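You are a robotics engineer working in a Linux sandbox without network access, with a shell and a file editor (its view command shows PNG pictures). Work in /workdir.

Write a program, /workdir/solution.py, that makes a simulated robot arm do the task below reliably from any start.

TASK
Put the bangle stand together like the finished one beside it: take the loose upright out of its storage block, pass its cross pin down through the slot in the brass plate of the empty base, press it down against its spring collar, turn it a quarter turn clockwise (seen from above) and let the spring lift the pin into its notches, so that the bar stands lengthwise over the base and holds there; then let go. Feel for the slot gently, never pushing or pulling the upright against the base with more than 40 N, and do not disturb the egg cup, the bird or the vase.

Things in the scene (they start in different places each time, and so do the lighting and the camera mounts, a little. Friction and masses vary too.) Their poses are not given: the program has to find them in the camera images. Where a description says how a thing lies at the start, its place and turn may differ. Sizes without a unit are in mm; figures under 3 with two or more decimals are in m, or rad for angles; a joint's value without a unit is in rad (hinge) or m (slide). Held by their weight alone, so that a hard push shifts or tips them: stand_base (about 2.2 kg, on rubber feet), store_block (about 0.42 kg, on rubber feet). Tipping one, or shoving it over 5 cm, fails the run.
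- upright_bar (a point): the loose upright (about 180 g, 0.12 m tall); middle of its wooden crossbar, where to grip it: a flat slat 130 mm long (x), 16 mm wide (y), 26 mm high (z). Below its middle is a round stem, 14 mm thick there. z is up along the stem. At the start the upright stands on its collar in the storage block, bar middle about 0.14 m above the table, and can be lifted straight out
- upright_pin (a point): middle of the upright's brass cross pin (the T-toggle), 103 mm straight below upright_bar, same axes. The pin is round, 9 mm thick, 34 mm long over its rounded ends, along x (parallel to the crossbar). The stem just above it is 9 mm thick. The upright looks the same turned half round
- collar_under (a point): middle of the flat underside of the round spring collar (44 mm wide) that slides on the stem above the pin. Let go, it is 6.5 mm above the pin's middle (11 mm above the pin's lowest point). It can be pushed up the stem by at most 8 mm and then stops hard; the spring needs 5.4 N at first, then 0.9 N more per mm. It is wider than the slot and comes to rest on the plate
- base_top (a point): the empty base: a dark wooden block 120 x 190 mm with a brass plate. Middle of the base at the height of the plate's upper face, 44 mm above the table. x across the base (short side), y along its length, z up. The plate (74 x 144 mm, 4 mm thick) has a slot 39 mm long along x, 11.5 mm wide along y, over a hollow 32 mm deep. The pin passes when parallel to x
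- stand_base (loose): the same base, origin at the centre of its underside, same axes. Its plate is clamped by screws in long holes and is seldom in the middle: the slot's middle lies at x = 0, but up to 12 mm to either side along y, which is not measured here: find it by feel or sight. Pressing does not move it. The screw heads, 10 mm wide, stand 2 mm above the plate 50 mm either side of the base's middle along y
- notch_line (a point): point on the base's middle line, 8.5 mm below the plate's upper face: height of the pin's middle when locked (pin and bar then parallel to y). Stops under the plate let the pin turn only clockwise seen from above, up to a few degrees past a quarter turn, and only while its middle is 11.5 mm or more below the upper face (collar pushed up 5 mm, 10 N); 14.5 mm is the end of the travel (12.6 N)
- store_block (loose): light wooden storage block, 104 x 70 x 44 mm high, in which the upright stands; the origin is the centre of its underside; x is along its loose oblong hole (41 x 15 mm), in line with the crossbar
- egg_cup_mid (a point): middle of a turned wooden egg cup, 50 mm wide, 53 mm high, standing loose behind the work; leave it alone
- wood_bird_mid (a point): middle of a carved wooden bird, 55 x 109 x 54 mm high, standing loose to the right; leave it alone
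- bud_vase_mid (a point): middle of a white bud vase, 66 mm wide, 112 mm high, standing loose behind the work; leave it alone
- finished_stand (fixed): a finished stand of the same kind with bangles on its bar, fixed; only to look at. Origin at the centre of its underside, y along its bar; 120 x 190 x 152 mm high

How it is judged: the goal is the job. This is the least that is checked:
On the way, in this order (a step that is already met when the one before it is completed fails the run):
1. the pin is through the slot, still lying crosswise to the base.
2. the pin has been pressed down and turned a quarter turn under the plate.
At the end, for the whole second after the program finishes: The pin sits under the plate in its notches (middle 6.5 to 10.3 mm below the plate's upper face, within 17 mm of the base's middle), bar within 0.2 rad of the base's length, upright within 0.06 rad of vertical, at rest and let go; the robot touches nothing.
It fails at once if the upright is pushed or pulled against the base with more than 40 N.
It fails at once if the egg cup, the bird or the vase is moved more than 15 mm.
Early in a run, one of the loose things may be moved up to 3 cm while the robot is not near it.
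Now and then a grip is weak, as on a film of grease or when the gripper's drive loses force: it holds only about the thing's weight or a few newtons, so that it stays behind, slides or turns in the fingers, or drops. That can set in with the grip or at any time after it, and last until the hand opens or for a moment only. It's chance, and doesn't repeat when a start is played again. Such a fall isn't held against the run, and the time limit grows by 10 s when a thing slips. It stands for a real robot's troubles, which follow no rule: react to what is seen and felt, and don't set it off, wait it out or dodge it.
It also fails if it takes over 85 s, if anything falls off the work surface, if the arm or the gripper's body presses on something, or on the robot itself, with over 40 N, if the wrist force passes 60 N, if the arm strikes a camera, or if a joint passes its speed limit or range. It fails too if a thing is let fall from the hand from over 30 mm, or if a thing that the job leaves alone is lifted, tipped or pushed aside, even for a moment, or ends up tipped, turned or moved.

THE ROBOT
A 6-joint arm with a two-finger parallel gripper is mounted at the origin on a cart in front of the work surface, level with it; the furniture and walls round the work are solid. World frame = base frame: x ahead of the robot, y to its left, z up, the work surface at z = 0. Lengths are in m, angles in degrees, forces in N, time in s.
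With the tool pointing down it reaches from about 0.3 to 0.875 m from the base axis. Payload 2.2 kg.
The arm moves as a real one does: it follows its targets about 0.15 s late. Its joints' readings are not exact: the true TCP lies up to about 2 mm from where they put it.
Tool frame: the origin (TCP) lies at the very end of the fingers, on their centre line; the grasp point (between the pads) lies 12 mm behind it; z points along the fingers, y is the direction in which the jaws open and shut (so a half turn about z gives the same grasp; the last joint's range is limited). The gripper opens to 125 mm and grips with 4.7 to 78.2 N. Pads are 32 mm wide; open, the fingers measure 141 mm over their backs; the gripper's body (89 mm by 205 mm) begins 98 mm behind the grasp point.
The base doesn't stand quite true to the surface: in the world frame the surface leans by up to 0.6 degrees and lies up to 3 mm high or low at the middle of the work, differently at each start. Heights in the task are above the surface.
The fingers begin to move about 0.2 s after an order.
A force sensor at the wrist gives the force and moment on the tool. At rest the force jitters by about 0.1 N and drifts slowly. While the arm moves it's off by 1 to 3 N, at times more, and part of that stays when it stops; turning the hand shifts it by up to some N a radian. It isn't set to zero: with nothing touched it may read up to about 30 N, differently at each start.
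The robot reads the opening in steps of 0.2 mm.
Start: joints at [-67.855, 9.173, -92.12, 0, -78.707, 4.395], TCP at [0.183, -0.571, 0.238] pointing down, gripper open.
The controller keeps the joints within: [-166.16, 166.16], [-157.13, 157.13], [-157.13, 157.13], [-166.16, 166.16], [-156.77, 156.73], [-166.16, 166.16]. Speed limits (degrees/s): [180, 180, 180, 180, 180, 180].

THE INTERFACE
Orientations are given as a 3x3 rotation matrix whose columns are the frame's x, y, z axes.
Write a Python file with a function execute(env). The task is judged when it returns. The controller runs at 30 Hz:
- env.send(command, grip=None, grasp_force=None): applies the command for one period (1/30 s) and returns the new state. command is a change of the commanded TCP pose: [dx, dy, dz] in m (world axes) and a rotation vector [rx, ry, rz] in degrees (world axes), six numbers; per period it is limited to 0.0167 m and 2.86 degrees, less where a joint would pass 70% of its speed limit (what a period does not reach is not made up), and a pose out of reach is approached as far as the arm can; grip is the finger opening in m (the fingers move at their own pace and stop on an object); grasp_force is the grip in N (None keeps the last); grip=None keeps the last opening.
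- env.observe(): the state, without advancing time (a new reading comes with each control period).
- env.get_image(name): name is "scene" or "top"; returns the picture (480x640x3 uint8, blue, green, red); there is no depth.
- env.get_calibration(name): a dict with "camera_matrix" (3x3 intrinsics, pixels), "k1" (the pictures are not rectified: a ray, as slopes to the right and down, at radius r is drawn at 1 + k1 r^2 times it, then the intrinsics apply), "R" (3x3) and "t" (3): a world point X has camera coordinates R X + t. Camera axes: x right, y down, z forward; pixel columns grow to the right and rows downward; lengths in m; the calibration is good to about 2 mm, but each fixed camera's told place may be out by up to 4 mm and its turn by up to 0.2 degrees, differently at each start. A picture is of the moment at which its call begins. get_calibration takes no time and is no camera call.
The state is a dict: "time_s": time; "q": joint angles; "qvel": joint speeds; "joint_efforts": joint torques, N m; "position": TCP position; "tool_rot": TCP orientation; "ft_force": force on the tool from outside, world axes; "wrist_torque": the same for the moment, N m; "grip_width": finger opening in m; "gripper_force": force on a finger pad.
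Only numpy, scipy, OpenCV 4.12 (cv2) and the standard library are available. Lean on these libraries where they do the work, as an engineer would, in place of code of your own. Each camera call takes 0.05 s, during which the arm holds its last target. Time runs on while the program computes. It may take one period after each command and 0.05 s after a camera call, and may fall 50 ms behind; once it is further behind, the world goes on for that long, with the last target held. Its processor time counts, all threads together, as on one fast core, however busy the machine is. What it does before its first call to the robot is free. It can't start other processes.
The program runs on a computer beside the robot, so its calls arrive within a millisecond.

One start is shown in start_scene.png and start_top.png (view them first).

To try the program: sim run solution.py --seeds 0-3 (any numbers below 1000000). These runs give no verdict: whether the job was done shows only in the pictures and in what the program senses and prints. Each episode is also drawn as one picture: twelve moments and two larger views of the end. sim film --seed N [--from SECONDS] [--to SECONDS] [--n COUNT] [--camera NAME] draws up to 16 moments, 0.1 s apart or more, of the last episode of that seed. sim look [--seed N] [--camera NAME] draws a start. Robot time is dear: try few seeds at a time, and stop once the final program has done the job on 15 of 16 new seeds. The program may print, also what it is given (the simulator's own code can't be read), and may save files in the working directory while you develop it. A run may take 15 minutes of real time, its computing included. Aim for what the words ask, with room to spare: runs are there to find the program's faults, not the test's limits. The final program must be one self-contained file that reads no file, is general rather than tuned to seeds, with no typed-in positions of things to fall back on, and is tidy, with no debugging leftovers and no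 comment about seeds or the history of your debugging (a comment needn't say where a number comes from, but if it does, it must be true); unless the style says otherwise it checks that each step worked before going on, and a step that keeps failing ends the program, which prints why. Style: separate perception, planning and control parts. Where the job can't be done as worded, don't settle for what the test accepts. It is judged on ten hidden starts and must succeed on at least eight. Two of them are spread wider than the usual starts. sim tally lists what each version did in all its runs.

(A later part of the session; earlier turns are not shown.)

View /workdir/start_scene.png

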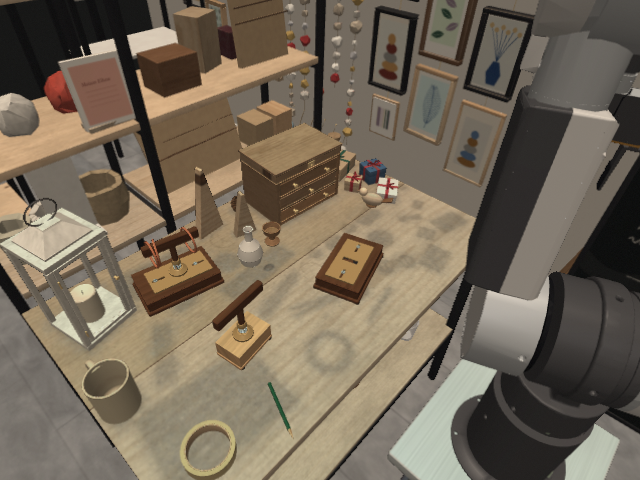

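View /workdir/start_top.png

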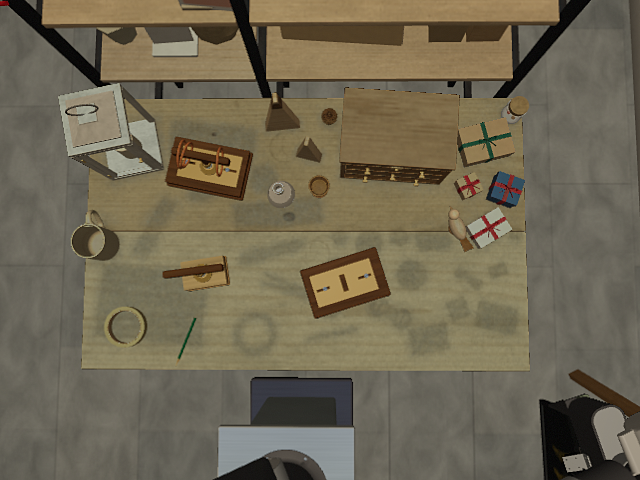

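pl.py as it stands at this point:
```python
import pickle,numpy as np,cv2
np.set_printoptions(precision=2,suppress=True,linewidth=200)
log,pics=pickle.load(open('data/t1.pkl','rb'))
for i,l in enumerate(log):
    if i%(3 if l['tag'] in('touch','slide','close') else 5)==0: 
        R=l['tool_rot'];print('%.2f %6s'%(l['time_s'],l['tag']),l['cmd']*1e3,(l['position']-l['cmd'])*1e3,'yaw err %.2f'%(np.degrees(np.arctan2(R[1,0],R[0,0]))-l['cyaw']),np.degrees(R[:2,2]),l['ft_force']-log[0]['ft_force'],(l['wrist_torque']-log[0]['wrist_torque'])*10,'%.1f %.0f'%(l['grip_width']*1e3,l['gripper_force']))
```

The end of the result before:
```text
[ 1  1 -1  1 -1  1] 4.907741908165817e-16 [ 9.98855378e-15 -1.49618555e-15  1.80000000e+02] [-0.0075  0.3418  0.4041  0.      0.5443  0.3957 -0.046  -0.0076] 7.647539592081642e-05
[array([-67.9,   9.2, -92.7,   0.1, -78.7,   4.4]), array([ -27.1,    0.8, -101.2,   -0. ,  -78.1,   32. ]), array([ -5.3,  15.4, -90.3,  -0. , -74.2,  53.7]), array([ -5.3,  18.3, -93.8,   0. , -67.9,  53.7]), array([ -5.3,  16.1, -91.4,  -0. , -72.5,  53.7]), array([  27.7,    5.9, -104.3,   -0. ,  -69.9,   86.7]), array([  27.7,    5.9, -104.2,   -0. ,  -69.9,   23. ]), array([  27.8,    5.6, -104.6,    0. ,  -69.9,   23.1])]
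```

```bash
cd /workdir; cat > solution.py <<'E'
"""Put the bangle stand together: move the upright from its block into the base and lock it.

Perception  finds the plate and the upright in the pictures and keeps their poses, together
            with the poses of both cameras, in one Kalman filter. Looking at the upright while
            it is held ties the cameras to the arm.
Planning    turns those poses into tool poses and paths that the joints can follow.
Control     moves the arm along paths or by feel, and watches forces and the grip.
Job         runs the steps, checks each one and recovers from a failed grip.

Poses are 4x4 matrices. Lengths are in m, angles in rad, forces in N.
"""
import itertools
from collections import deque

import cv2
import numpy as np
from scipy.interpolate import interp1d
from scipy.optimize import approx_fprime
from scipy.spatial.transform import Rotation

MM = 1e-3
DEG = np.pi / 180
RATE = 30
X, Y, Z = np.eye(3)

PLATE_HEIGHT = 44 * MM                        # also the height of the storage block
PLATE_HALF = np.array([37, 72]) * MM
BAR_HALF = np.array([65, 8, 13]) * MM
BAR_ROUNDING = 4.3 * MM
STEM_RADIUS = 7 * MM
BAR_TO_TIP = 107.5 * MM                       # from the bar's middle to the pin's lowest point
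VASE_HEIGHT = 112 * MM

# Depths of the pin's lowest point below the plate's upper face.
DEPTH_COLLAR = 11 * MM                        # the collar rests on the plate
DEPTH_LOCKED = 13 * MM                        # the pin lies in its notches
DEPTH_TURN = 16 * MM                          # the pin just clears the stops
DEPTH_END = 19 * MM                           # end of the collar's travel


class StepFailed(Exception):
    """A step did not work; it may be tried again."""


class Slipped(StepFailed):
    """The upright moved in the fingers."""


class Dropped(StepFailed):
    """The upright is no longer between the fingers."""


class GiveUp(Exception):
    """The job cannot be finished."""


def pose(position=(0, 0, 0), rotvec=(0, 0, 0)):
    """Pose from a position and a rotation vector, or a stack of poses from rows of them."""
    position, rotvec = np.broadcast_arrays(np.asarray(position, float), rotvec)
    result = np.tile(np.eye(4), position.shape[:-1] + (1, 1))
    result[..., :3, :3] = Rotation.from_rotvec(np.array(rotvec, float)).as_matrix()
    result[..., :3, 3] = position
    return result


def pose_from_matrix(position, rotation):
    result = pose(position)
    result[:3, :3] = rotation
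    return result


def transform(frame, points):
    return points @ np.swapaxes(frame[..., :3, :3], -1, -2) + (
        frame[:3, 3] if frame.ndim == 2 else frame[:, None, :3, 3])


def rotvec_of(frame):
    return Rotation.from_matrix(frame[:3, :3]).as_rotvec()


def unit(vectors):
    return vectors / np.linalg.norm(vectors, axis=-1, keepdims=True)


def lean(frame):
    """Angle between a frame's z axis and the vertical."""
    return np.arccos(np.clip(frame[2, 2], -1, 1))


inv = np.linalg.inv
HALF_TURNS = (pose(), pose(rotvec=np.pi * Z))


# ======================================================================== Perception

def edge(start, end, bright_side, spacing=3 * MM):
    """Samples along a straight edge, as rows of (point, direction, way to the bright side)."""
    start, end = np.asarray(start), np.asarray(end)
    count = max(3, int(np.linalg.norm(end - start) / spacing))
    return np.stack(np.broadcast_arrays(np.linspace(start, end, count), unit(end - start),
                                        bright_side), axis=1)


def plate_outline(_eye):
    """Border between the brass plate and the dark wood round it."""
    across, along = PLATE_HALF
    margin = 4 * MM
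    edges = []
    for side in (-1, 1):
        edges.append(edge(side * across * X - (along - margin) * Y,
                          side * across * X + (along - margin) * Y, -side * X))
        edges.append(edge(side * along * Y - (across - margin) * X,
                          side * along * Y + (across - margin) * X, -side * Y))
    return np.vstack(edges)


def upright_outline(eye):
    """Silhouette of the upright's dark wood, bar and stem, as seen from the point eye."""
    axes, core, edges = np.eye(3), BAR_HALF - BAR_ROUNDING, []
    for k, (i, j) in enumerate(((1, 2), (0, 2), (0, 1))):
        for sign_i, sign_j in itertools.product((-1, 1), repeat=2):
            middle = sign_i * core[i] * axes[i] + sign_j * core[j] * axes[j]
            outward = unit(np.cross(axes[k], eye - middle))
            outward *= np.sign(outward[i] * sign_i)
            if outward[j] * sign_j > 0:
                middle, half = middle + BAR_ROUNDING * outward, (core[k] - MM) * axes[k]
                edges.append(edge(middle - half, middle + half, outward,
                                  3 * MM if k == 0 else 1.5 * MM))
    for side in (-1, 1):
        outward = side * unit(np.cross(eye, Z))
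        stem = edge(STEM_RADIUS * outward - 17 * MM * Z, STEM_RADIUS * outward - 55 * MM * Z,
                    outward, 2 * MM)
        rays = stem[:, None, 0] + np.arange(0, 0.1, 2 * MM)[:, None] * unit(eye)
        behind_bar = (np.abs(rays) < BAR_HALF + 2 * MM).all(axis=2).any(axis=1)
        edges.append(stem[~behind_bar])
    return np.vstack(edges)


OUTLINES = {"plate": plate_outline, "upright": upright_outline}


def plate_pattern(x, y):
    """Where an empty base is dark wood and where it is not, seen from above."""
    x, y = np.abs(x) / MM, np.abs(y) / MM
    slot = (x < 18) & (y < 5)
    rim = (x < 52) & (y < 80) & ~((x < 40) & (y < 75))
    return rim | slot, (x < 34) & (y < 69) & ~slot


def bar_pattern(x, y):
    """Where a free-standing bar is dark wood and where it is not, seen from above."""
    x, y = np.abs(x) / MM, np.abs(y) / MM
    return (x < 62) & (y < 6), (x < 82) & (y < 24) & ~((x < 72) & (y < 14))


def sample(image, pixels):
    return cv2.remap(image, pixels.astype(np.float32), None, cv2.INTER_LINEAR)


def work_area(height, spacing):
    """Grid of world points at one height over the part of the table that the arm reaches."""
    x, y = np.meshgrid(np.arange(0.25, 0.85, spacing), np.arange(-0.55, 0.55, spacing),
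                       indexing="ij")
    return np.stack([x, y, np.full_like(x, height)], axis=-1)


class Lens:
    """A camera's intrinsics and its white balance, which makes the table top neutral."""

    def __init__(self, calibration, image):
        self.matrix, self.k1 = np.asarray(calibration["camera_matrix"]), calibration["k1"]
        self.told_pose = inv(pose_from_matrix(calibration["t"], calibration["R"]))
        table = sample(image, self.project(self.told_pose, work_area(0, 10 * MM)))
        self.table_colour = np.median(table, axis=(0, 1)).astype(np.float32)

    def project(self, camera, points):
        local = transform(inv(camera), points)
        slopes = local[..., :2] / local[..., 2:]
        slopes = slopes * (1 + self.k1 * (slopes ** 2).sum(axis=-1, keepdims=True))
        return slopes * np.diag(self.matrix)[:2] + self.matrix[:2, 2]


class Picture:
    """One image, split into the cues used below, with the tool's pose at that moment."""

    def __init__(self, camera, lens, image, tool):
        self.camera, self.lens, self.tool = camera, lens, tool
        blue, green, red = cv2.split(image.astype(np.float32) / lens.table_colour)
        self.brightness = green
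        self.redness = red / (green + 0.02)         # high on dark wood
        self.blueness = blue / (red + 0.02)         # high on the robot and the white vase

    def wood(self):
        return ((self.redness > 1.15) & (self.brightness < 0.62)).astype(np.float32)

    def contrast(self, dark, bright):
        """Step in brightness between pairs of pixels; zero unless it leads off dark wood."""
        step = sample(self.brightness, bright) - sample(self.brightness, dark)
        return step * (sample(self.redness, dark) > 1.03) * (sample(self.blueness, bright) < 1.15)

    def find_edges(self, pixels, normals, reach):
        """Distance to the best edge along each normal, in pixels, and whether there is one."""
        shifts = np.arange(-reach - 0.75, reach + 0.76, 0.25)
        line = pixels[:, None] + shifts[:, None] * normals[:, None]
        ahead = normals[:, None]
        slope = (sample(self.brightness, line + 0.75 * ahead)
                 - sample(self.brightness, line - 0.75 * ahead))
        peak = np.argmax(slope[:, 3:-3], axis=1)[:, None] + np.arange(7)
        slope = np.take_along_axis(slope, peak, axis=1)
        weight = np.clip(slope - 0.5 * slope[:, 3:4], 1e-9, None)
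        shift = np.average(shifts[peak], weights=weight, axis=1)
        spot = (pixels + shift[:, None] * normals)[:, None]
        return shift, self.contrast(spot - 1.5 * ahead, spot + 1.5 * ahead)[:, 0] > 0.13


def spread(mm, degrees):
    """Six standard deviations: along and about a thing's own axes."""
    return np.r_[np.broadcast_to(mm, 3) * MM, np.broadcast_to(degrees, 3) * DEG]


def offsets(*ranges):
    """Grid of small motions from six (half width, step) pairs in mm and degrees."""
    axes = [np.arange(-(half // step), half // step + 1) * step for half, step in ranges]
    grid = np.stack(np.meshgrid(*axes), axis=-1).reshape(-1, 6)
    return pose(grid[:, :3] * MM, grid[:, 3:] * DEG)


FIXED = (0, 1)
SHIFTS_ON_TABLE = offsets((39, 3), (39, 3), FIXED, FIXED, FIXED, (8, 4))
SHIFTS_IN_HAND = offsets((9, 3), FIXED, (27, 3), FIXED, (24, 3), FIXED)


class Perception:
    """Poses of the cameras, the plate and the upright, and their joint covariance.

    The plate's origin is the middle of the slot, the upright's the middle of its bar. While
    the upright is held, its pose is kept in the tool's frame.
    """

    CAMERAS = ("top", "scene")
    BLOCKS = {name: slice(6 * i, 6 * i + 6)
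              for i, name in enumerate(CAMERAS + ("plate", "upright"))}
    EDGE_NOISE = 1.0                                # pixels; neighbouring samples err alike
    ROUNDS = ((6, 3.0), (3, 1.0), (2, 0.4))         # search reach and outlier scale, pixels

    def __init__(self, env):
        self.env = env
        self.lenses, self.poses = {}, {}
        self.covariance = np.eye(24)
        self.held = False
        for name in self.CAMERAS:
            self.lenses[name] = Lens(env.get_calibration(name), env.get_image(name))
            self.reset(name, self.lenses[name].told_pose, spread(2.5, 0.13))

    # ---- what is known

    def world_pose(self, name, tool=None):
        if name == "upright" and self.held:
            return (tool_pose(self.env.observe()) if tool is None else tool) @ self.poses[name]
        return self.poses[name]

    def pin_on_plate(self):
        """The pin's lowest point in the plate's frame."""
        return transform(inv(self.poses["plate"]) @ self.world_pose("upright"), -BAR_TO_TIP * Z)

    def turn_angle(self):
        """How far the bar is turned clockwise from the slot, between -45 and 135 degrees."""
        bar = (inv(self.poses["plate"]) @ self.world_pose("upright"))[:3, 0]
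        return (45 * DEG - np.arctan2(bar[1], bar[0])) % np.pi - 45 * DEG

    def in_slot(self):
        pin = self.pin_on_plate()
        return (np.hypot(*pin[:2]) < 12 * MM and -25 * MM < pin[2] < -6 * MM
                and lean(self.world_pose("upright")) < 10 * DEG)

    # ---- the filter

    def reset(self, name, estimate, sigma):
        block = self.BLOCKS[name]
        self.poses[name] = estimate
        self.covariance[block, :] = self.covariance[:, block] = 0
        self.loosen(name, sigma)

    def loosen(self, name, sigma):
        block = self.BLOCKS[name]
        self.covariance[block, block] += np.diag(sigma ** 2)

    def _corrected(self, poses, correction):
        return {name: poses[name] @ pose(*np.split(correction[self.BLOCKS[name]], 2))
                for name in poses}

    def _edge_equations(self, picture, name, reach):
        """Pixel misfits of a thing's outline, and their derivatives by the filter's state."""
        camera, thing = self.poses[picture.camera], self.world_pose(name, picture.tool)
        points, along, outward = np.swapaxes(
            OUTLINES[name](transform(inv(thing), camera[:3, 3])), 0, 1)
        probes = points + np.vstack([np.zeros(3), np.eye(3)])[:, None] * MM
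        projected = picture.lens.project(camera, transform(thing, probes))
        pixels, rate = projected[0], (projected[1:] - projected[0]) / MM
        normals = unit(np.einsum("kni,nk->ni", rate, along))[:, ::-1] * (1, -1)
        gradient = np.einsum("kni,ni->nk", rate, normals)
        side = np.sign((gradient * outward).sum(axis=1, keepdims=True))
        normals, gradient = normals * side, gradient * side
        misfit, found = picture.find_edges(pixels, normals, reach)

        jacobian = np.zeros((len(points), 24))
        jacobian[:, self.BLOCKS[name]] = np.c_[gradient, np.cross(points, gradient)]
        to_camera = inv(camera) @ thing
        points, gradient = transform(to_camera, points), gradient @ to_camera[:3, :3].T
        jacobian[:, self.BLOCKS[picture.camera]] = -np.c_[gradient, np.cross(points, gradient)]
        return misfit[found], jacobian[found]

    def _fuse(self, pictures, name):
        """Iterated, outlier-proof update from the edges of one thing."""
        prior_poses, prior = self.poses, inv(self.covariance)
        correction = np.zeros(24)
        for reach, scale in self.ROUNDS:
            misfits, jacobians = zip(*(self._edge_equations(p, name, reach) for p in pictures))
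            jacobian = np.vstack(jacobians)
            misfit = np.concatenate(misfits) + jacobian @ correction
            for _ in range(6):
                weight = 1 / (1 + ((misfit - jacobian @ correction) / scale) ** 2)
                weighted = jacobian.T * weight / self.EDGE_NOISE ** 2
                information = prior + weighted @ jacobian
                correction = np.linalg.solve(information, weighted @ misfit)
            self.poses = self._corrected(prior_poses, correction)
        self.covariance = inv(information)

    def _support(self, pictures, name):
        """Number of outline samples that lie on an edge in the pictures."""
        return sum(int((np.abs(self._edge_equations(p, name, 2)[0]) < 0.7).sum())
                   for p in pictures)

    def _search(self, pictures, name, shifts):
        """Move the estimate by whichever of the shifts fits the pictures best."""
        score = -0.02 * np.linalg.norm(shifts[:, :3] - pose()[:3], axis=(1, 2))
        for picture in pictures:
            camera, thing = self.poses[picture.camera], self.world_pose(name, picture.tool)
            outline = OUTLINES[name](transform(inv(thing), camera[:3, 3]))[::2]
            dark, bright = (
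                picture.lens.project(inv(thing) @ camera,
                                     transform(shifts, outline[:, 0] + gap * outline[:, 2]))
                for gap in (-3 * MM, 3 * MM))
            score += np.clip(picture.contrast(dark, bright), 0, 0.3).sum(axis=1)
        self.poses = {**self.poses, name: self.poses[name] @ shifts[np.argmax(score)]}

    def take_pictures(self):
        pictures = []
        for name in self.CAMERAS:
            tool = tool_pose(self.env.observe())
            pictures.append(Picture(name, self.lenses[name], self.env.get_image(name), tool))
        return pictures

    def track(self, pictures, name, shifts, sigma):
        """Update a thing that may have moved by one of the shifts. Returns whether it has."""
        before = self.poses, self.covariance.copy()
        self._fuse(pictures, name)
        stayed, support_stayed = (self.poses, self.covariance), self._support(pictures, name)
        self.poses, self.covariance = before
        self._search(pictures, name, shifts)
        self.loosen(name, sigma)
        self._fuse(pictures, name)
        support_moved = self._support(pictures, name)
        moved = support_moved > 1.1 * support_stayed + 5
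        if not moved:
            self.poses, self.covariance = stayed
        if max(support_stayed, support_moved) < 20:
            raise StepFailed(f"the {name} is not seen where it should be")
        return moved

    def track_on_table(self, pictures, name):
        return self.track(pictures, name, SHIFTS_ON_TABLE, spread((10, 10, 0), (0, 0, 4)))

    def track_in_hand(self, pictures):
        return self.track(pictures, "upright", SHIFTS_IN_HAND, spread((5, 0, 8), (0, 5, 1)))

    def note_contact(self, depth):
        """Update from a touch which shows that the pin is at this depth."""
        poses = self.poses

        def height(correction):
            self.poses = self._corrected(poses, correction)
            return self.pin_on_plate()[2]

        jacobian = approx_fprime(np.zeros(24), height, 1e-6)
        link = self.covariance @ jacobian
        gain = link / (jacobian @ link + (0.3 * MM) ** 2)
        self.poses = self._corrected(poses, gain * (-depth - height(np.zeros(24))))
        self.covariance = self.covariance - np.outer(gain, link)

    def note_grip(self):
        """The jaws have shut on the bar, which centres it and lines it up with them."""
        in_hand = inv(tool_pose(self.env.observe())) @ self.poses["upright"]
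        squared, _ = Rotation.align_vectors([np.sign(in_hand[1, 1]) * Y], [in_hand[:3, 1]])
        in_hand = pose_from_matrix(in_hand[:3, 3] * (1, 0, 1),
                                   squared.as_matrix() @ in_hand[:3, :3])
        set_by_jaws = self.BLOCKS["upright"].start + np.array([1, 3, 5])
        self.covariance[set_by_jaws, :] = self.covariance[:, set_by_jaws] = 0
        self.loosen("upright", spread((1.5, 0.4, 1), (0.2, 0.7, 0.3)))
        self.poses, self.held = {**self.poses, "upright": in_hand}, True

    def note_release(self):
        self.poses, self.held = {**self.poses, "upright": self.world_pose("upright")}, False
        self.loosen("upright", spread(1.5, 1))

    # ---- finding things afresh

    def _match(self, picture, mask, pattern, height):
        """Best place and heading of a pattern in a plan view of the mask: (score, pose)."""
        spacing = 3 * MM
        grid = work_area(height, spacing)
        plan = sample(mask, picture.lens.project(self.poses[picture.camera], grid))
        x, y = np.mgrid[-32:33, -32:33] * spacing
        best = (-np.inf, None)
        for heading in np.arange(0, 180, 4) * DEG:
            cos, sin = np.cos(heading), np.sin(heading)
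            inside, outside = pattern(cos * x + sin * y, cos * y - sin * x)
            kernel = (inside / inside.sum() - outside / outside.sum()).astype(np.float32)
            _, score, _, (column, row) = cv2.minMaxLoc(
                cv2.filter2D(plan, -1, kernel, borderType=cv2.BORDER_CONSTANT))
            if score > best[0]:
                best = score, pose(grid[row, column], heading * Z)
        return best

    def find(self, pictures, name):
        """Find the empty base's plate, or the upright standing in its block, anywhere."""
        pattern, height = {
            "plate": (plate_pattern, PLATE_HEIGHT),
            "upright": (bar_pattern, PLATE_HEIGHT + BAR_TO_TIP - DEPTH_COLLAR)}[name]
        score, guess = self._match(pictures[0], pictures[0].wood(), pattern, height)
        self.reset(name, guess, spread((20, 20, 3), (0.3, 0.3, 5)))
        self._fuse(pictures, name)
        if score < 0.6 or self._support(pictures, name) < 80:
            raise StepFailed(f"the {name} was not found")

    def white_things(self, picture):
        """Table positions of everything that looks like the vase from above."""
        grid = work_area(VASE_HEIGHT / 3, 3 * MM)
        white = ((picture.blueness > 1.17) & (picture.brightness > 0.8)).astype(np.float32)
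        plan = sample(white, picture.lens.project(self.poses[picture.camera], grid))
        return grid[cv2.blur(plan, (9, 9)) > 0.6][:, :2]


# ======================================================================== Planning

# The arm's dimensions, fitted to its own joint and TCP readings.
SHOULDER_HEIGHT, UPPER_ARM, FOREARM, SIDE_OFFSET, HAND = 0.342, 0.404, 0.544, -0.046, 0.396
JOINT_RANGE = np.array([160, 150, 150, 160, 150, 160]) * DEG

BAR_GRIP = pose(-17 * MM * Z, np.pi * X)            # the tool in the upright's frame
HOVER = 12 * MM                                     # pin above the plate while it is looked at
CARRY_HEIGHT = 75 * MM                              # pin above the table, clear of cup and bird
TRAVEL_HEIGHT = 0.21                                # empty fingers above the table
TOUCH_SPOT = 15 * MM * Y                            # bare plate between the slot and a screw
QUARTER_TURN = 90 * DEG
SLOT_SEARCH = np.array([(0, 0), (3.5, 0), (-3.5, 0), (0, 4), (0, -4), (7, 0), (-7, 0)]) * MM


def forward(joints):
    """Tool poses for rows of joint angles."""
    q1, q2, q3, q4, q5, q6 = joints.T[:, :, None]
    return (pose(SHOULDER_HEIGHT * Z, q1 * Z) @ pose(SIDE_OFFSET * Y, q2 * Y)
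            @ pose(UPPER_ARM * Z, -q3 * Y) @ pose(FOREARM * Z, q4 * Z)
            @ pose(rotvec=-q5 * Y) @ pose(rotvec=(q6 + np.pi) * Z) @ pose(HAND * Z))


def inverse(tool):
    """Joint angles for a tool pose, elbow up and wrist unflipped as at the start."""
    x, y, z = transform(tool, -HAND * Z) - SHOULDER_HEIGHT * Z
    out = np.sqrt(max(x * x + y * y - SIDE_OFFSET ** 2, 1e-6))
    q1 = np.arctan2(y, x) - np.arctan2(SIDE_OFFSET, out)
    bend = np.arccos(np.clip((out ** 2 + z ** 2 - UPPER_ARM ** 2 - FOREARM ** 2)
                             / (2 * UPPER_ARM * FOREARM), -1, 1))
    q2 = np.arctan2(out, z) - np.arctan2(FOREARM * np.sin(bend),
                                         UPPER_ARM + FOREARM * np.cos(bend))
    forearm = Rotation.from_euler("ZY", [q1, q2 + bend])
    q4, q5, q6 = (forearm.inv() * Rotation.from_matrix((tool @ HALF_TURNS[1])[:3, :3])
                  ).as_euler("ZYZ")
    return np.array([q1, q2, -bend, q4, -q5, q6])


def reachable(tool):
    """Whether a pose is inside the joint ranges and clear of singularities."""
    joints = inverse(tool)
    return (np.abs(joints) < JOINT_RANGE).all() and (joints[[2, 4]] < -15 * DEG).all()


def plan_path(start, goal, speed, straight):
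    """Tool poses, one per period. The joints move evenly, or the TCP in a straight line."""
    first, last = inverse(start), inverse(goal)

    def poses(share):
        path = forward(first + share[:, None] * (last - first))
        if straight:
            path[:, :3, 3] = start[:3, 3] + share[:, None] * (goal[:3, 3] - start[:3, 3])
        return path

    sketch = poses(np.linspace(0, 1, 11))
    steps = inv(sketch[:-1]) @ sketch[1:]
    length = 10 * np.linalg.norm(steps[:, :3, 3], axis=1).max()
    angle = 10 * Rotation.from_matrix(steps[:, :3, :3]).magnitude().max()
    joint = 10 * np.abs(np.diff([inverse(tool) for tool in sketch], axis=0)).max()
    duration = max(0.3, length / speed, np.sqrt(length / (0.8 * speed)),
                   angle / (50 * DEG), joint / (65 * DEG))
    phase = np.linspace(0, np.pi, int(duration * RATE) + 2)[1:]
    return poses((1 - np.cos(phase)) / 2)


def raised(frame, height):
    return pose(height * Z) @ frame


def at_height(frame, height):
    return raised(frame, height - frame[2, 3])


def tool_over_slot(slot, in_hand, pin, turn=0.0):
    """Tool pose that puts the pin's lowest point at pin (slot frame), turned clockwise."""
    return slot @ pose(pin + BAR_TO_TIP * Z, -turn * Z) @ inv(in_hand)


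def choose_grip(upright, plate, now):
    """Of the grips and slot directions that differ by half turns, the pair that moves least."""
    options = []
    for grip_turn, slot_turn in itertools.product(HALF_TURNS, repeat=2):
        grip = grip_turn @ BAR_GRIP
        stops = [upright @ grip] + [tool_over_slot(plate @ slot_turn, inv(grip), 0 * Z, turn)
                                    for turn in (QUARTER_TURN, 0)]
        wrist = np.array([inverse(tool)[5] for tool in [now] + stops])
        if all(map(reachable, stops)) and wrist[2] > wrist[3]:
            options.append((np.abs(np.diff(wrist)) @ (0.3, 1, 0), grip, slot_turn))
    if not options:
        raise GiveUp("the upright or the base is out of reach")
    return min(options, key=lambda option: option[0])[1:]


def carry_height(start, goal, white_things):
    """Height of the pin on the way from start to goal: low, unless the vase is near."""
    line = np.linspace(start[:2, 3], goal[:2, 3], 40)
    near = (np.linalg.norm(white_things[:, None] - line, axis=2) < 70 * MM).any()
    return VASE_HEIGHT + 25 * MM if near else CARRY_HEIGHT


# ======================================================================== Control

def tool_pose(state):
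    return pose_from_matrix(state["position"], state["tool_rot"])


class Arm:
    """Keeps the commanded tool pose and the force sensor's zero."""

    GRIP_FORCE = 60
    FORCE_LIMIT = 28

    def __init__(self, env):
        self.env = env
        self.state = env.observe()
        self.target = self.tool
        self.readings = deque(maxlen=3)
        self.zero = None                    # set only while the arm works by feel
        self.holding = False

    @property
    def tool(self):
        return tool_pose(self.state)

    @property
    def reading(self):
        return np.mean(self.readings, axis=0)

    @property
    def wrench(self):
        """Force and moment on the tool from what it touches."""
        return self.reading - self.zero

    def step(self, target, **gripper):
        shift = target[:3, 3] - self.target[:3, 3]
        turn = rotvec_of(target @ inv(self.target))
        self.state = self.env.send([*shift, *np.degrees(turn)], **gripper)
        self.target = target
        self.readings.append(np.r_[self.state["ft_force"], self.state["wrist_torque"]])
        if self.holding and self.state["grip_width"] < 10 * MM:
            self.holding = False
            raise Dropped("the upright slid out of the fingers")

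    def wait(self, seconds, **gripper):
        for _ in range(round(seconds * RATE)):
            self.step(self.target, **gripper)

    def move(self, goal, speed=0.2, straight=True, **gripper):
        for target in plan_path(self.target, goal, speed, straight):
            self.step(target, **gripper)

    def lower(self, goal, speed=0.08):
        """Straight move that stops and backs off if the tool meets something."""
        start, self.zero = self.target, self.reading
        for target in plan_path(start, goal, speed, True):
            self.step(target)
            if np.linalg.norm(self.wrench[:3]) > 8:
                self.step(self.tool)
                self.move(start)
                raise StepFailed("the tool met something on its way down")

    def arrive(self, goal, speed=0.3, **gripper):
        """Long move in free space; then takes up any gap between target and true pose."""
        self.move(goal, speed, straight=False, **gripper)
        self.wait(0.7)
        self.target = self.tool
        self.move(goal)

    def tare(self):
        readings = []
        for _ in range(2):
            self.wait(0.1)
            readings.append(self.reading)
        self.zero = np.mean(readings, axis=0)
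        return self.zero

    def yielding(self, slack=1.0):
        """Sideways step that gives way to forces above the slack."""
        force = self.wrench[:3] * (1, 1, 0)
        size = np.linalg.norm(force) + 1e-9
        return force / size * np.clip(0.04 * MM * (size - slack), 0, 0.3 * MM)

    def pressing(self, force, speed):
        """Vertical step towards pressing down with this force."""
        if np.linalg.norm(self.wrench[:3]) > self.FORCE_LIMIT:
            self.move(raised(self.tool, MM))
            raise StepFailed("the force on the upright grew too high")
        return Z * np.clip(0.035 * MM * (self.wrench[2] - force), -speed / RATE, speed / RATE)

    def push(self, force, enough, travel, patience=0.6, speed=9 * MM):
        """Press downwards, giving way sideways, until the force has been enough for a while.

        Returns False if the tool goes further than travel without meeting that force.
        """
        floor = self.tool[2, 3] - travel
        history = deque(maxlen=round(patience * RATE))
        for _ in range(8 * RATE):
            self.step(pose(self.yielding() + self.pressing(force, speed)) @ self.target)
            history.append((self.tool[2, 3], self.wrench[2]))
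            heights, forces = np.transpose(history)
            if heights[-1] < floor:
                break
            if (len(history) == history.maxlen and forces.min() > enough
                    and np.ptp(heights) < 0.3 * MM):
                return True
        return False

    def close(self):
        """Shut the fingers gently, letting the hand centre itself on what they meet."""
        self.tare()
        for width in np.arange(self.state["grip_width"], 8 * MM, -3 * MM):
            self.step(pose(self.yielding()) @ self.target, grip=width, grasp_force=self.GRIP_FORCE)
        for _ in range(RATE // 2):
            self.step(pose(self.yielding()) @ self.target, grip=0.0)
        self.holding = 12 * MM < self.state["grip_width"] < 22 * MM
        if not self.holding:
            raise StepFailed("the fingers did not shut on the upright")

    def open(self, width):
        self.holding = False
        self.wait(0.5, grip=width)


# ======================================================================== Job

class Job:
    OPENING = 60 * MM
    PRESS_FORCE = 18
    ATTEMPTS = 5

    def __init__(self, env):
        self.arm = Arm(env)
        self.eyes = Perception(env)
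        self.park = self.arm.target
        self.white_things = None
        self.grip = self.slot_turn = None   # the half turns chosen for this attempt
        self.zero_at_turn = None            # the force sensor's zero shifts as the hand turns

    def say(self, text):
        print(f"{self.arm.state['time_s']:5.1f} s  {text}")

    def over_slot(self, pin, turn=0.0):
        return tool_over_slot(self.eyes.poses["plate"] @ self.slot_turn,
                              self.eyes.poses["upright"], pin, turn)

    def depth(self):
        return -self.eyes.pin_on_plate()[2]

    def survey(self):
        pictures = self.eyes.take_pictures()
        self.eyes.find(pictures, "plate")
        self.eyes.find(pictures, "upright")
        self.white_things = self.eyes.white_things(pictures[0])

    def pick(self):
        arm, eyes = self.arm, self.eyes
        self.grip, self.slot_turn = choose_grip(eyes.poses["upright"], eyes.poses["plate"],
                                                arm.target)
        arm.arrive(at_height(eyes.poses["upright"] @ self.grip, TRAVEL_HEIGHT), grip=self.OPENING)
        if eyes.track_on_table(eyes.take_pictures(), "upright"):
            self.say("the upright has moved")
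            arm.move(at_height(eyes.poses["upright"] @ self.grip, TRAVEL_HEIGHT))
        arm.wait(0.1)
        arm.lower(eyes.poses["upright"] @ self.grip)
        arm.wait(0.2, grip=40 * MM)
        arm.close()
        eyes.note_grip()

    def carry(self):
        arm, eyes = self.arm, self.eyes
        goal = self.over_slot(HOVER * Z, QUARTER_TURN)
        rise = carry_height(arm.target, goal, self.white_things) - (PLATE_HEIGHT - DEPTH_COLLAR)
        arm.move(raised(arm.target, rise), speed=0.1)
        arm.move(at_height(goal, arm.target[2, 3]))
        arm.wait(0.2)
        pictures = eyes.take_pictures()
        if eyes.track_on_table(pictures, "plate"):
            self.say("the base has moved")
        eyes.track_in_hand(pictures)

    def calibrate(self):
        arm, eyes = self.arm, self.eyes
        turns, zeros = np.array([1, 0.5, 0]) * QUARTER_TURN, []
        for turn in turns:
            arm.move(self.over_slot(HOVER * Z + (turn == 0) * TOUCH_SPOT, turn), speed=0.1)
            arm.wait(0.15)
            zeros.append(arm.tare())
            if eyes.track_in_hand(eyes.take_pictures()):
                self.say("the upright has shifted in the fingers")
        self.zero_at_turn = interp1d(turns, np.array(zeros) - zeros[-1], "quadratic", axis=0,
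                                     fill_value="extrapolate")

    def insert(self):
        arm, eyes = self.arm, self.eyes
        arm.move(self.over_slot(7 * MM * Z + TOUCH_SPOT))
        arm.wait(0.1)
        if not arm.push(6, 3, 18 * MM, patience=0.25):
            raise Slipped("the plate was not felt")
        self.say(f"touch at {eyes.pin_on_plate() / MM}")
        eyes.note_contact(0)
        eyes.track_in_hand(eyes.take_pictures())
        self.say(f"after look {eyes.pin_on_plate() / MM}")
        for offset in SLOT_SEARCH:
            arm.move(raised(arm.target, self.depth() + 3 * MM))
            arm.move(self.over_slot(np.r_[offset, 3 * MM]), speed=0.05)
            arm.wait(0.2)
            arm.tare()
            arm.push(8, 4, 3 * MM + DEPTH_COLLAR)
            self.say(f"try {eyes.pin_on_plate() / MM} {arm.wrench}")
            if self.depth() > DEPTH_COLLAR - 2 * MM:
                return
        raise StepFailed("the slot was not found")

    def lock(self):
        arm, eyes = self.arm, self.eyes
        zero = arm.zero
        pressed = arm.push(self.PRESS_FORCE, 14.5, DEPTH_END + 3 * MM - self.depth(), patience=0.25)
        self.say(f"pressed {pressed} {eyes.pin_on_plate() / MM} {arm.wrench}")
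        start = eyes.turn_angle()
        turns = start + (QUARTER_TURN - start) * (1 - np.cos(np.linspace(0, np.pi, 90))) / 2
        for change in np.r_[np.diff(turns), np.zeros(8)]:
            arm.zero = zero + self.zero_at_turn(eyes.turn_angle())
            upright = eyes.world_pose("upright", arm.target)
            turned = upright @ pose(rotvec=-change * Z) @ inv(eyes.poses["upright"])
            arm.step(pose(arm.yielding(2) + arm.pressing(self.PRESS_FORCE, 5 * MM)) @ turned)
        self.say(f"turned {eyes.turn_angle() / DEG} {eyes.pin_on_plate() / MM} {arm.wrench}")
        for _ in range(4 * RATE):
            arm.step(pose(arm.yielding(2) + arm.pressing(-3, 8 * MM)) @ arm.target)
            if arm.wrench[2] < 2:
                break
        self.say(f"risen {eyes.turn_angle() / DEG} {eyes.pin_on_plate() / MM} {arm.wrench}")
        arm.open(self.OPENING)
        eyes.note_release()
        arm.move(at_height(arm.target, TRAVEL_HEIGHT))
        arm.wait(0.3)
        eyes._fuse(eyes.take_pictures(), "upright")
        self.say(f"end {eyes.turn_angle() / DEG} {eyes.pin_on_plate() / MM} {lean(eyes.poses['upright'])}")

    def run(self):
        self.survey()
        self.pick()
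        self.carry()
        self.calibrate()
        self.insert()
        self.lock()


def execute(env):
    try:
        Job(env).run()
    except (GiveUp, StepFailed) as reason:
        print(f"Stopped: {reason}")
E
cat > devtail.py <<'E'

import pickle as _pk, os as _os, traceback as _tb
np.set_printoptions(precision=2,suppress=True,linewidth=170)
_exec=execute
class _Rec:
    def __init__(s,env): s.e=env; s.log=[]; s.pics=[]; s.cal={}
    def send(s,c,**k):
        st=s.e.send(c,**k); s.log.append((st,c,k)); return st
    def observe(s): return s.e.observe()
    def get_image(s,n):
        st=s.e.observe(); im=s.e.get_image(n); s.pics.append((n,st,im)); return im
    def get_calibration(s,n): s.cal[n]=s.e.get_calibration(n); return s.cal[n]
_sup=Perception._support; _trk=Perception.track; _S=[]
def _support(s,p,n):
    r=_sup(s,p,n); _S.append(r); return r
def _track(s,p,n,*a):
    _S.clear(); b=s.poses[n]
    try: return _trk(s,p,n,*a)
    finally:
        d=inv(b)@s.poses[n]
        if VERBOSE: print('        [%.1f %s sup %s %s d %s %s pin %s]'%(s.env.observe()['time_s'],n,_S,[_sup(s,[q],n) for q in p],d[:3,3]/MM,rotvec_of(d)/DEG,s.pin_on_plate()/MM))
Perception._support=_support; Perception.track=_track
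VERBOSE=True
def execute(env):
    r=_Rec(env)
    try: _exec(r)
    except Exception: print(_tb.format_exc())
    finally:
        key='%.4f'%r.cal['top']['t'][0]+'_%.4f'%r.cal['top']['t'][1]
        print('key',key); _pk.dump((r.log,r.pics,r.cal),open('/workdir/data/r_%s.pkl'%key,'wb'))
E
cat > off.py <<'E'
import pickle,glob,time,numpy as np
from solution import *
np.set_printoptions(precision=2,suppress=True,linewidth=170)
log,pics=pickle.load(open('data/t1.pkl','rb'))
for l in log[::150]: print(np.degrees(inverse(tool_pose(l)))-l['q'], np.abs(forward(inverse(tool_pose(l))[None])[0]-tool_pose(l)).max())
class E:
    i=0
    def get_calibration(s,n): return pics[n=='scene'][3]
    def get_image(s,n): return pics[s.i+(n=='scene')][2]
    def observe(s): return pics[s.i][1]
e=E(); P=Perception(e); t=time.process_time(); p=P.take_pictures(); P.find(p,'plate'); P.find(p,'upright'); print(time.process_time()-t,P.poses['plate'][:3,3]/MM,P.poses['upright'][:3,3]/MM); w=P.white_things(p[0]); print(len(w),np.unique((w*20).round()/20,axis=0))
e.i=2; t=time.process_time(); print(P.track_on_table(P.take_pictures(),'upright'),time.process_time()-t,P.poses['upright'][:3,3]/MM)
e.i=6; P.note_grip()
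for e.i in (10,12,14,16):
    t=time.process_time(); p=P.take_pictures()
    if e.i==10: print(P.track_on_table(p,'plate'))
    if e.i==14: print(P.pin_on_plate()/MM); P.note_contact(0)
    print(P.track_in_hand(p),[P._support([q],'upright') for q in p],P.pin_on_plate()/MM,P.poses['upright'][:3,3]/MM,np.degrees(lean(P.world_pose('upright'))),time.process_time()-t)
E
python3 off.py
```

```text
[ 0.    0.05  0.06  0.   -0.01  0.  ] 3.885780586188048e-16
[ 0.    0.05  0.07  0.   -0.03  0.  ] 4.440892098500626e-16
[ 0.01  0.04  0.07  0.   -0.03  0.  ] 2.498001805406602e-16
[ 0.01  0.04  0.06 -0.   -0.02  0.01] 3.3306690738754696e-16
[ 0.01  0.04  0.06 -0.   -0.02  0.01] 3.217912047936977e-16
[ 0.01  0.04  0.06 -0.   -0.02  0.01] 4.579669976578771e-16
[ 0.01  0.04  0.06  0.   -0.02  0.01] 3.3306690738754696e-16
0.459295515 [509.85 216.17  46.38] [ 622.92 -102.44  141.16]
8710 [[ 0.25 -0.55]
 [ 0.25 -0.5 ]
 [ 0.25 -0.45]
 [ 0.25 -0.4 ]
 [ 0.25 -0.35]
 [ 0.25 -0.3 ]
 [ 0.25 -0.25]
 [ 0.25 -0.2 ]
 [ 0.25 -0.15]
 [ 0.25  0.1 ]
 [ 0.25  0.15]
 [ 0.25  0.2 ]
 [ 0.25  0.25]
 [ 0.25  0.3 ]
 [ 0.25  0.35]
 [ 0.25  0.4 ]
 [ 0.25  0.45]
 [ 0.25  0.5 ]
 [ 0.25  0.55]
 [ 0.3  -0.55]
 [ 0.3  -0.5 ]
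 [ 0.3  -0.45]
 [ 0.3  -0.4 ]
 [ 0.3  -0.35]
 [ 0.3  -0.3 ]
 [ 0.3  -0.25]
 [ 0.3  -0.2 ]
 [ 0.3  -0.15]
 [ 0.3   0.1 ]
 [ 0.3   0.15]
 [ 0.3   0.2 ]
 [ 0.3   0.25]
 [ 0.3   0.3 ]
 [ 0.3   0.35]
 [ 0.3   0.4 ]
 [ 0.3   0.45]
 [ 0.3   0.5 ]
 [ 0.3   0.55]
 [ 0.35  0.5 ]
 [ 0.35  0.55]
 [ 0.4   0.5 ]
 [ 0.4   0.55]
 [ 0.45  0.5 ]
 [ 0.45  0.55]
 [ 0.5   0.5 ]
 [ 0.5   0.55]
 [ 0.55 -0.45]
 [ 0.55  0.5 ]
 [ 0.55  0.55]
 [ 0.6  -0.5 ]
 [ 0.6  -0.45]
 [ 0.6   0.5 ]
 [ 0.6   0.55]
 [ 0.65 -0.5 ]
 [ 0.65 -0.45]
 [ 0.65  0.  ]
 [ 0.65  0.05]
 [ 0.65  0.5 ]
 [ 0.65  0.55]
 [ 0.7  -0.  ]
 [ 0.7   0.05]
 [ 0.7   0.5 ]
 [ 0.7   0.55]
 [ 0.75  0.35]
 [ 0.75  0.4 ]
 [ 0.75  0.45]
 [ 0.75  0.5 ]
 [ 0.75  0.55]
 [ 0.8   0.3 ]
 [ 0.8   0.35]
 [ 0.8   0.4 ]
 [ 0.8   0.45]
 [ 0.8   0.5 ]
 [ 0.8   0.55]
 [ 0.85  0.3 ]
 [ 0.85  0.35]
 [ 0.85  0.4 ]
 [ 0.85  0.45]
 [ 0.85  0.5 ]
 [ 0.85  0.55]]
False 0.14587246899999995 [ 622.88 -102.42  141.22]
True
False [30, 46] [-1.8  17.75 22.79] [ -1.71   0.03 -16.08] 0.10755814861464419 0.22915709699999987
False [53, 43] [-3.06 16.6  23.21] [ -2.09   0.02 -16.59] 0.12381494866266929 0.10211185300000025
[-1.56 34.83 -0.16]
False [47, 41] [-1.81 34.78  0.03] [ -2.2    0.01 -16.77] 0.23143104728049077 0.10099160600000001
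False [51, 51] [-3.59  6.85  0.05] [ -2.28  -0.01 -16.98] 0.045824083313884816 0.11578941899999995
```

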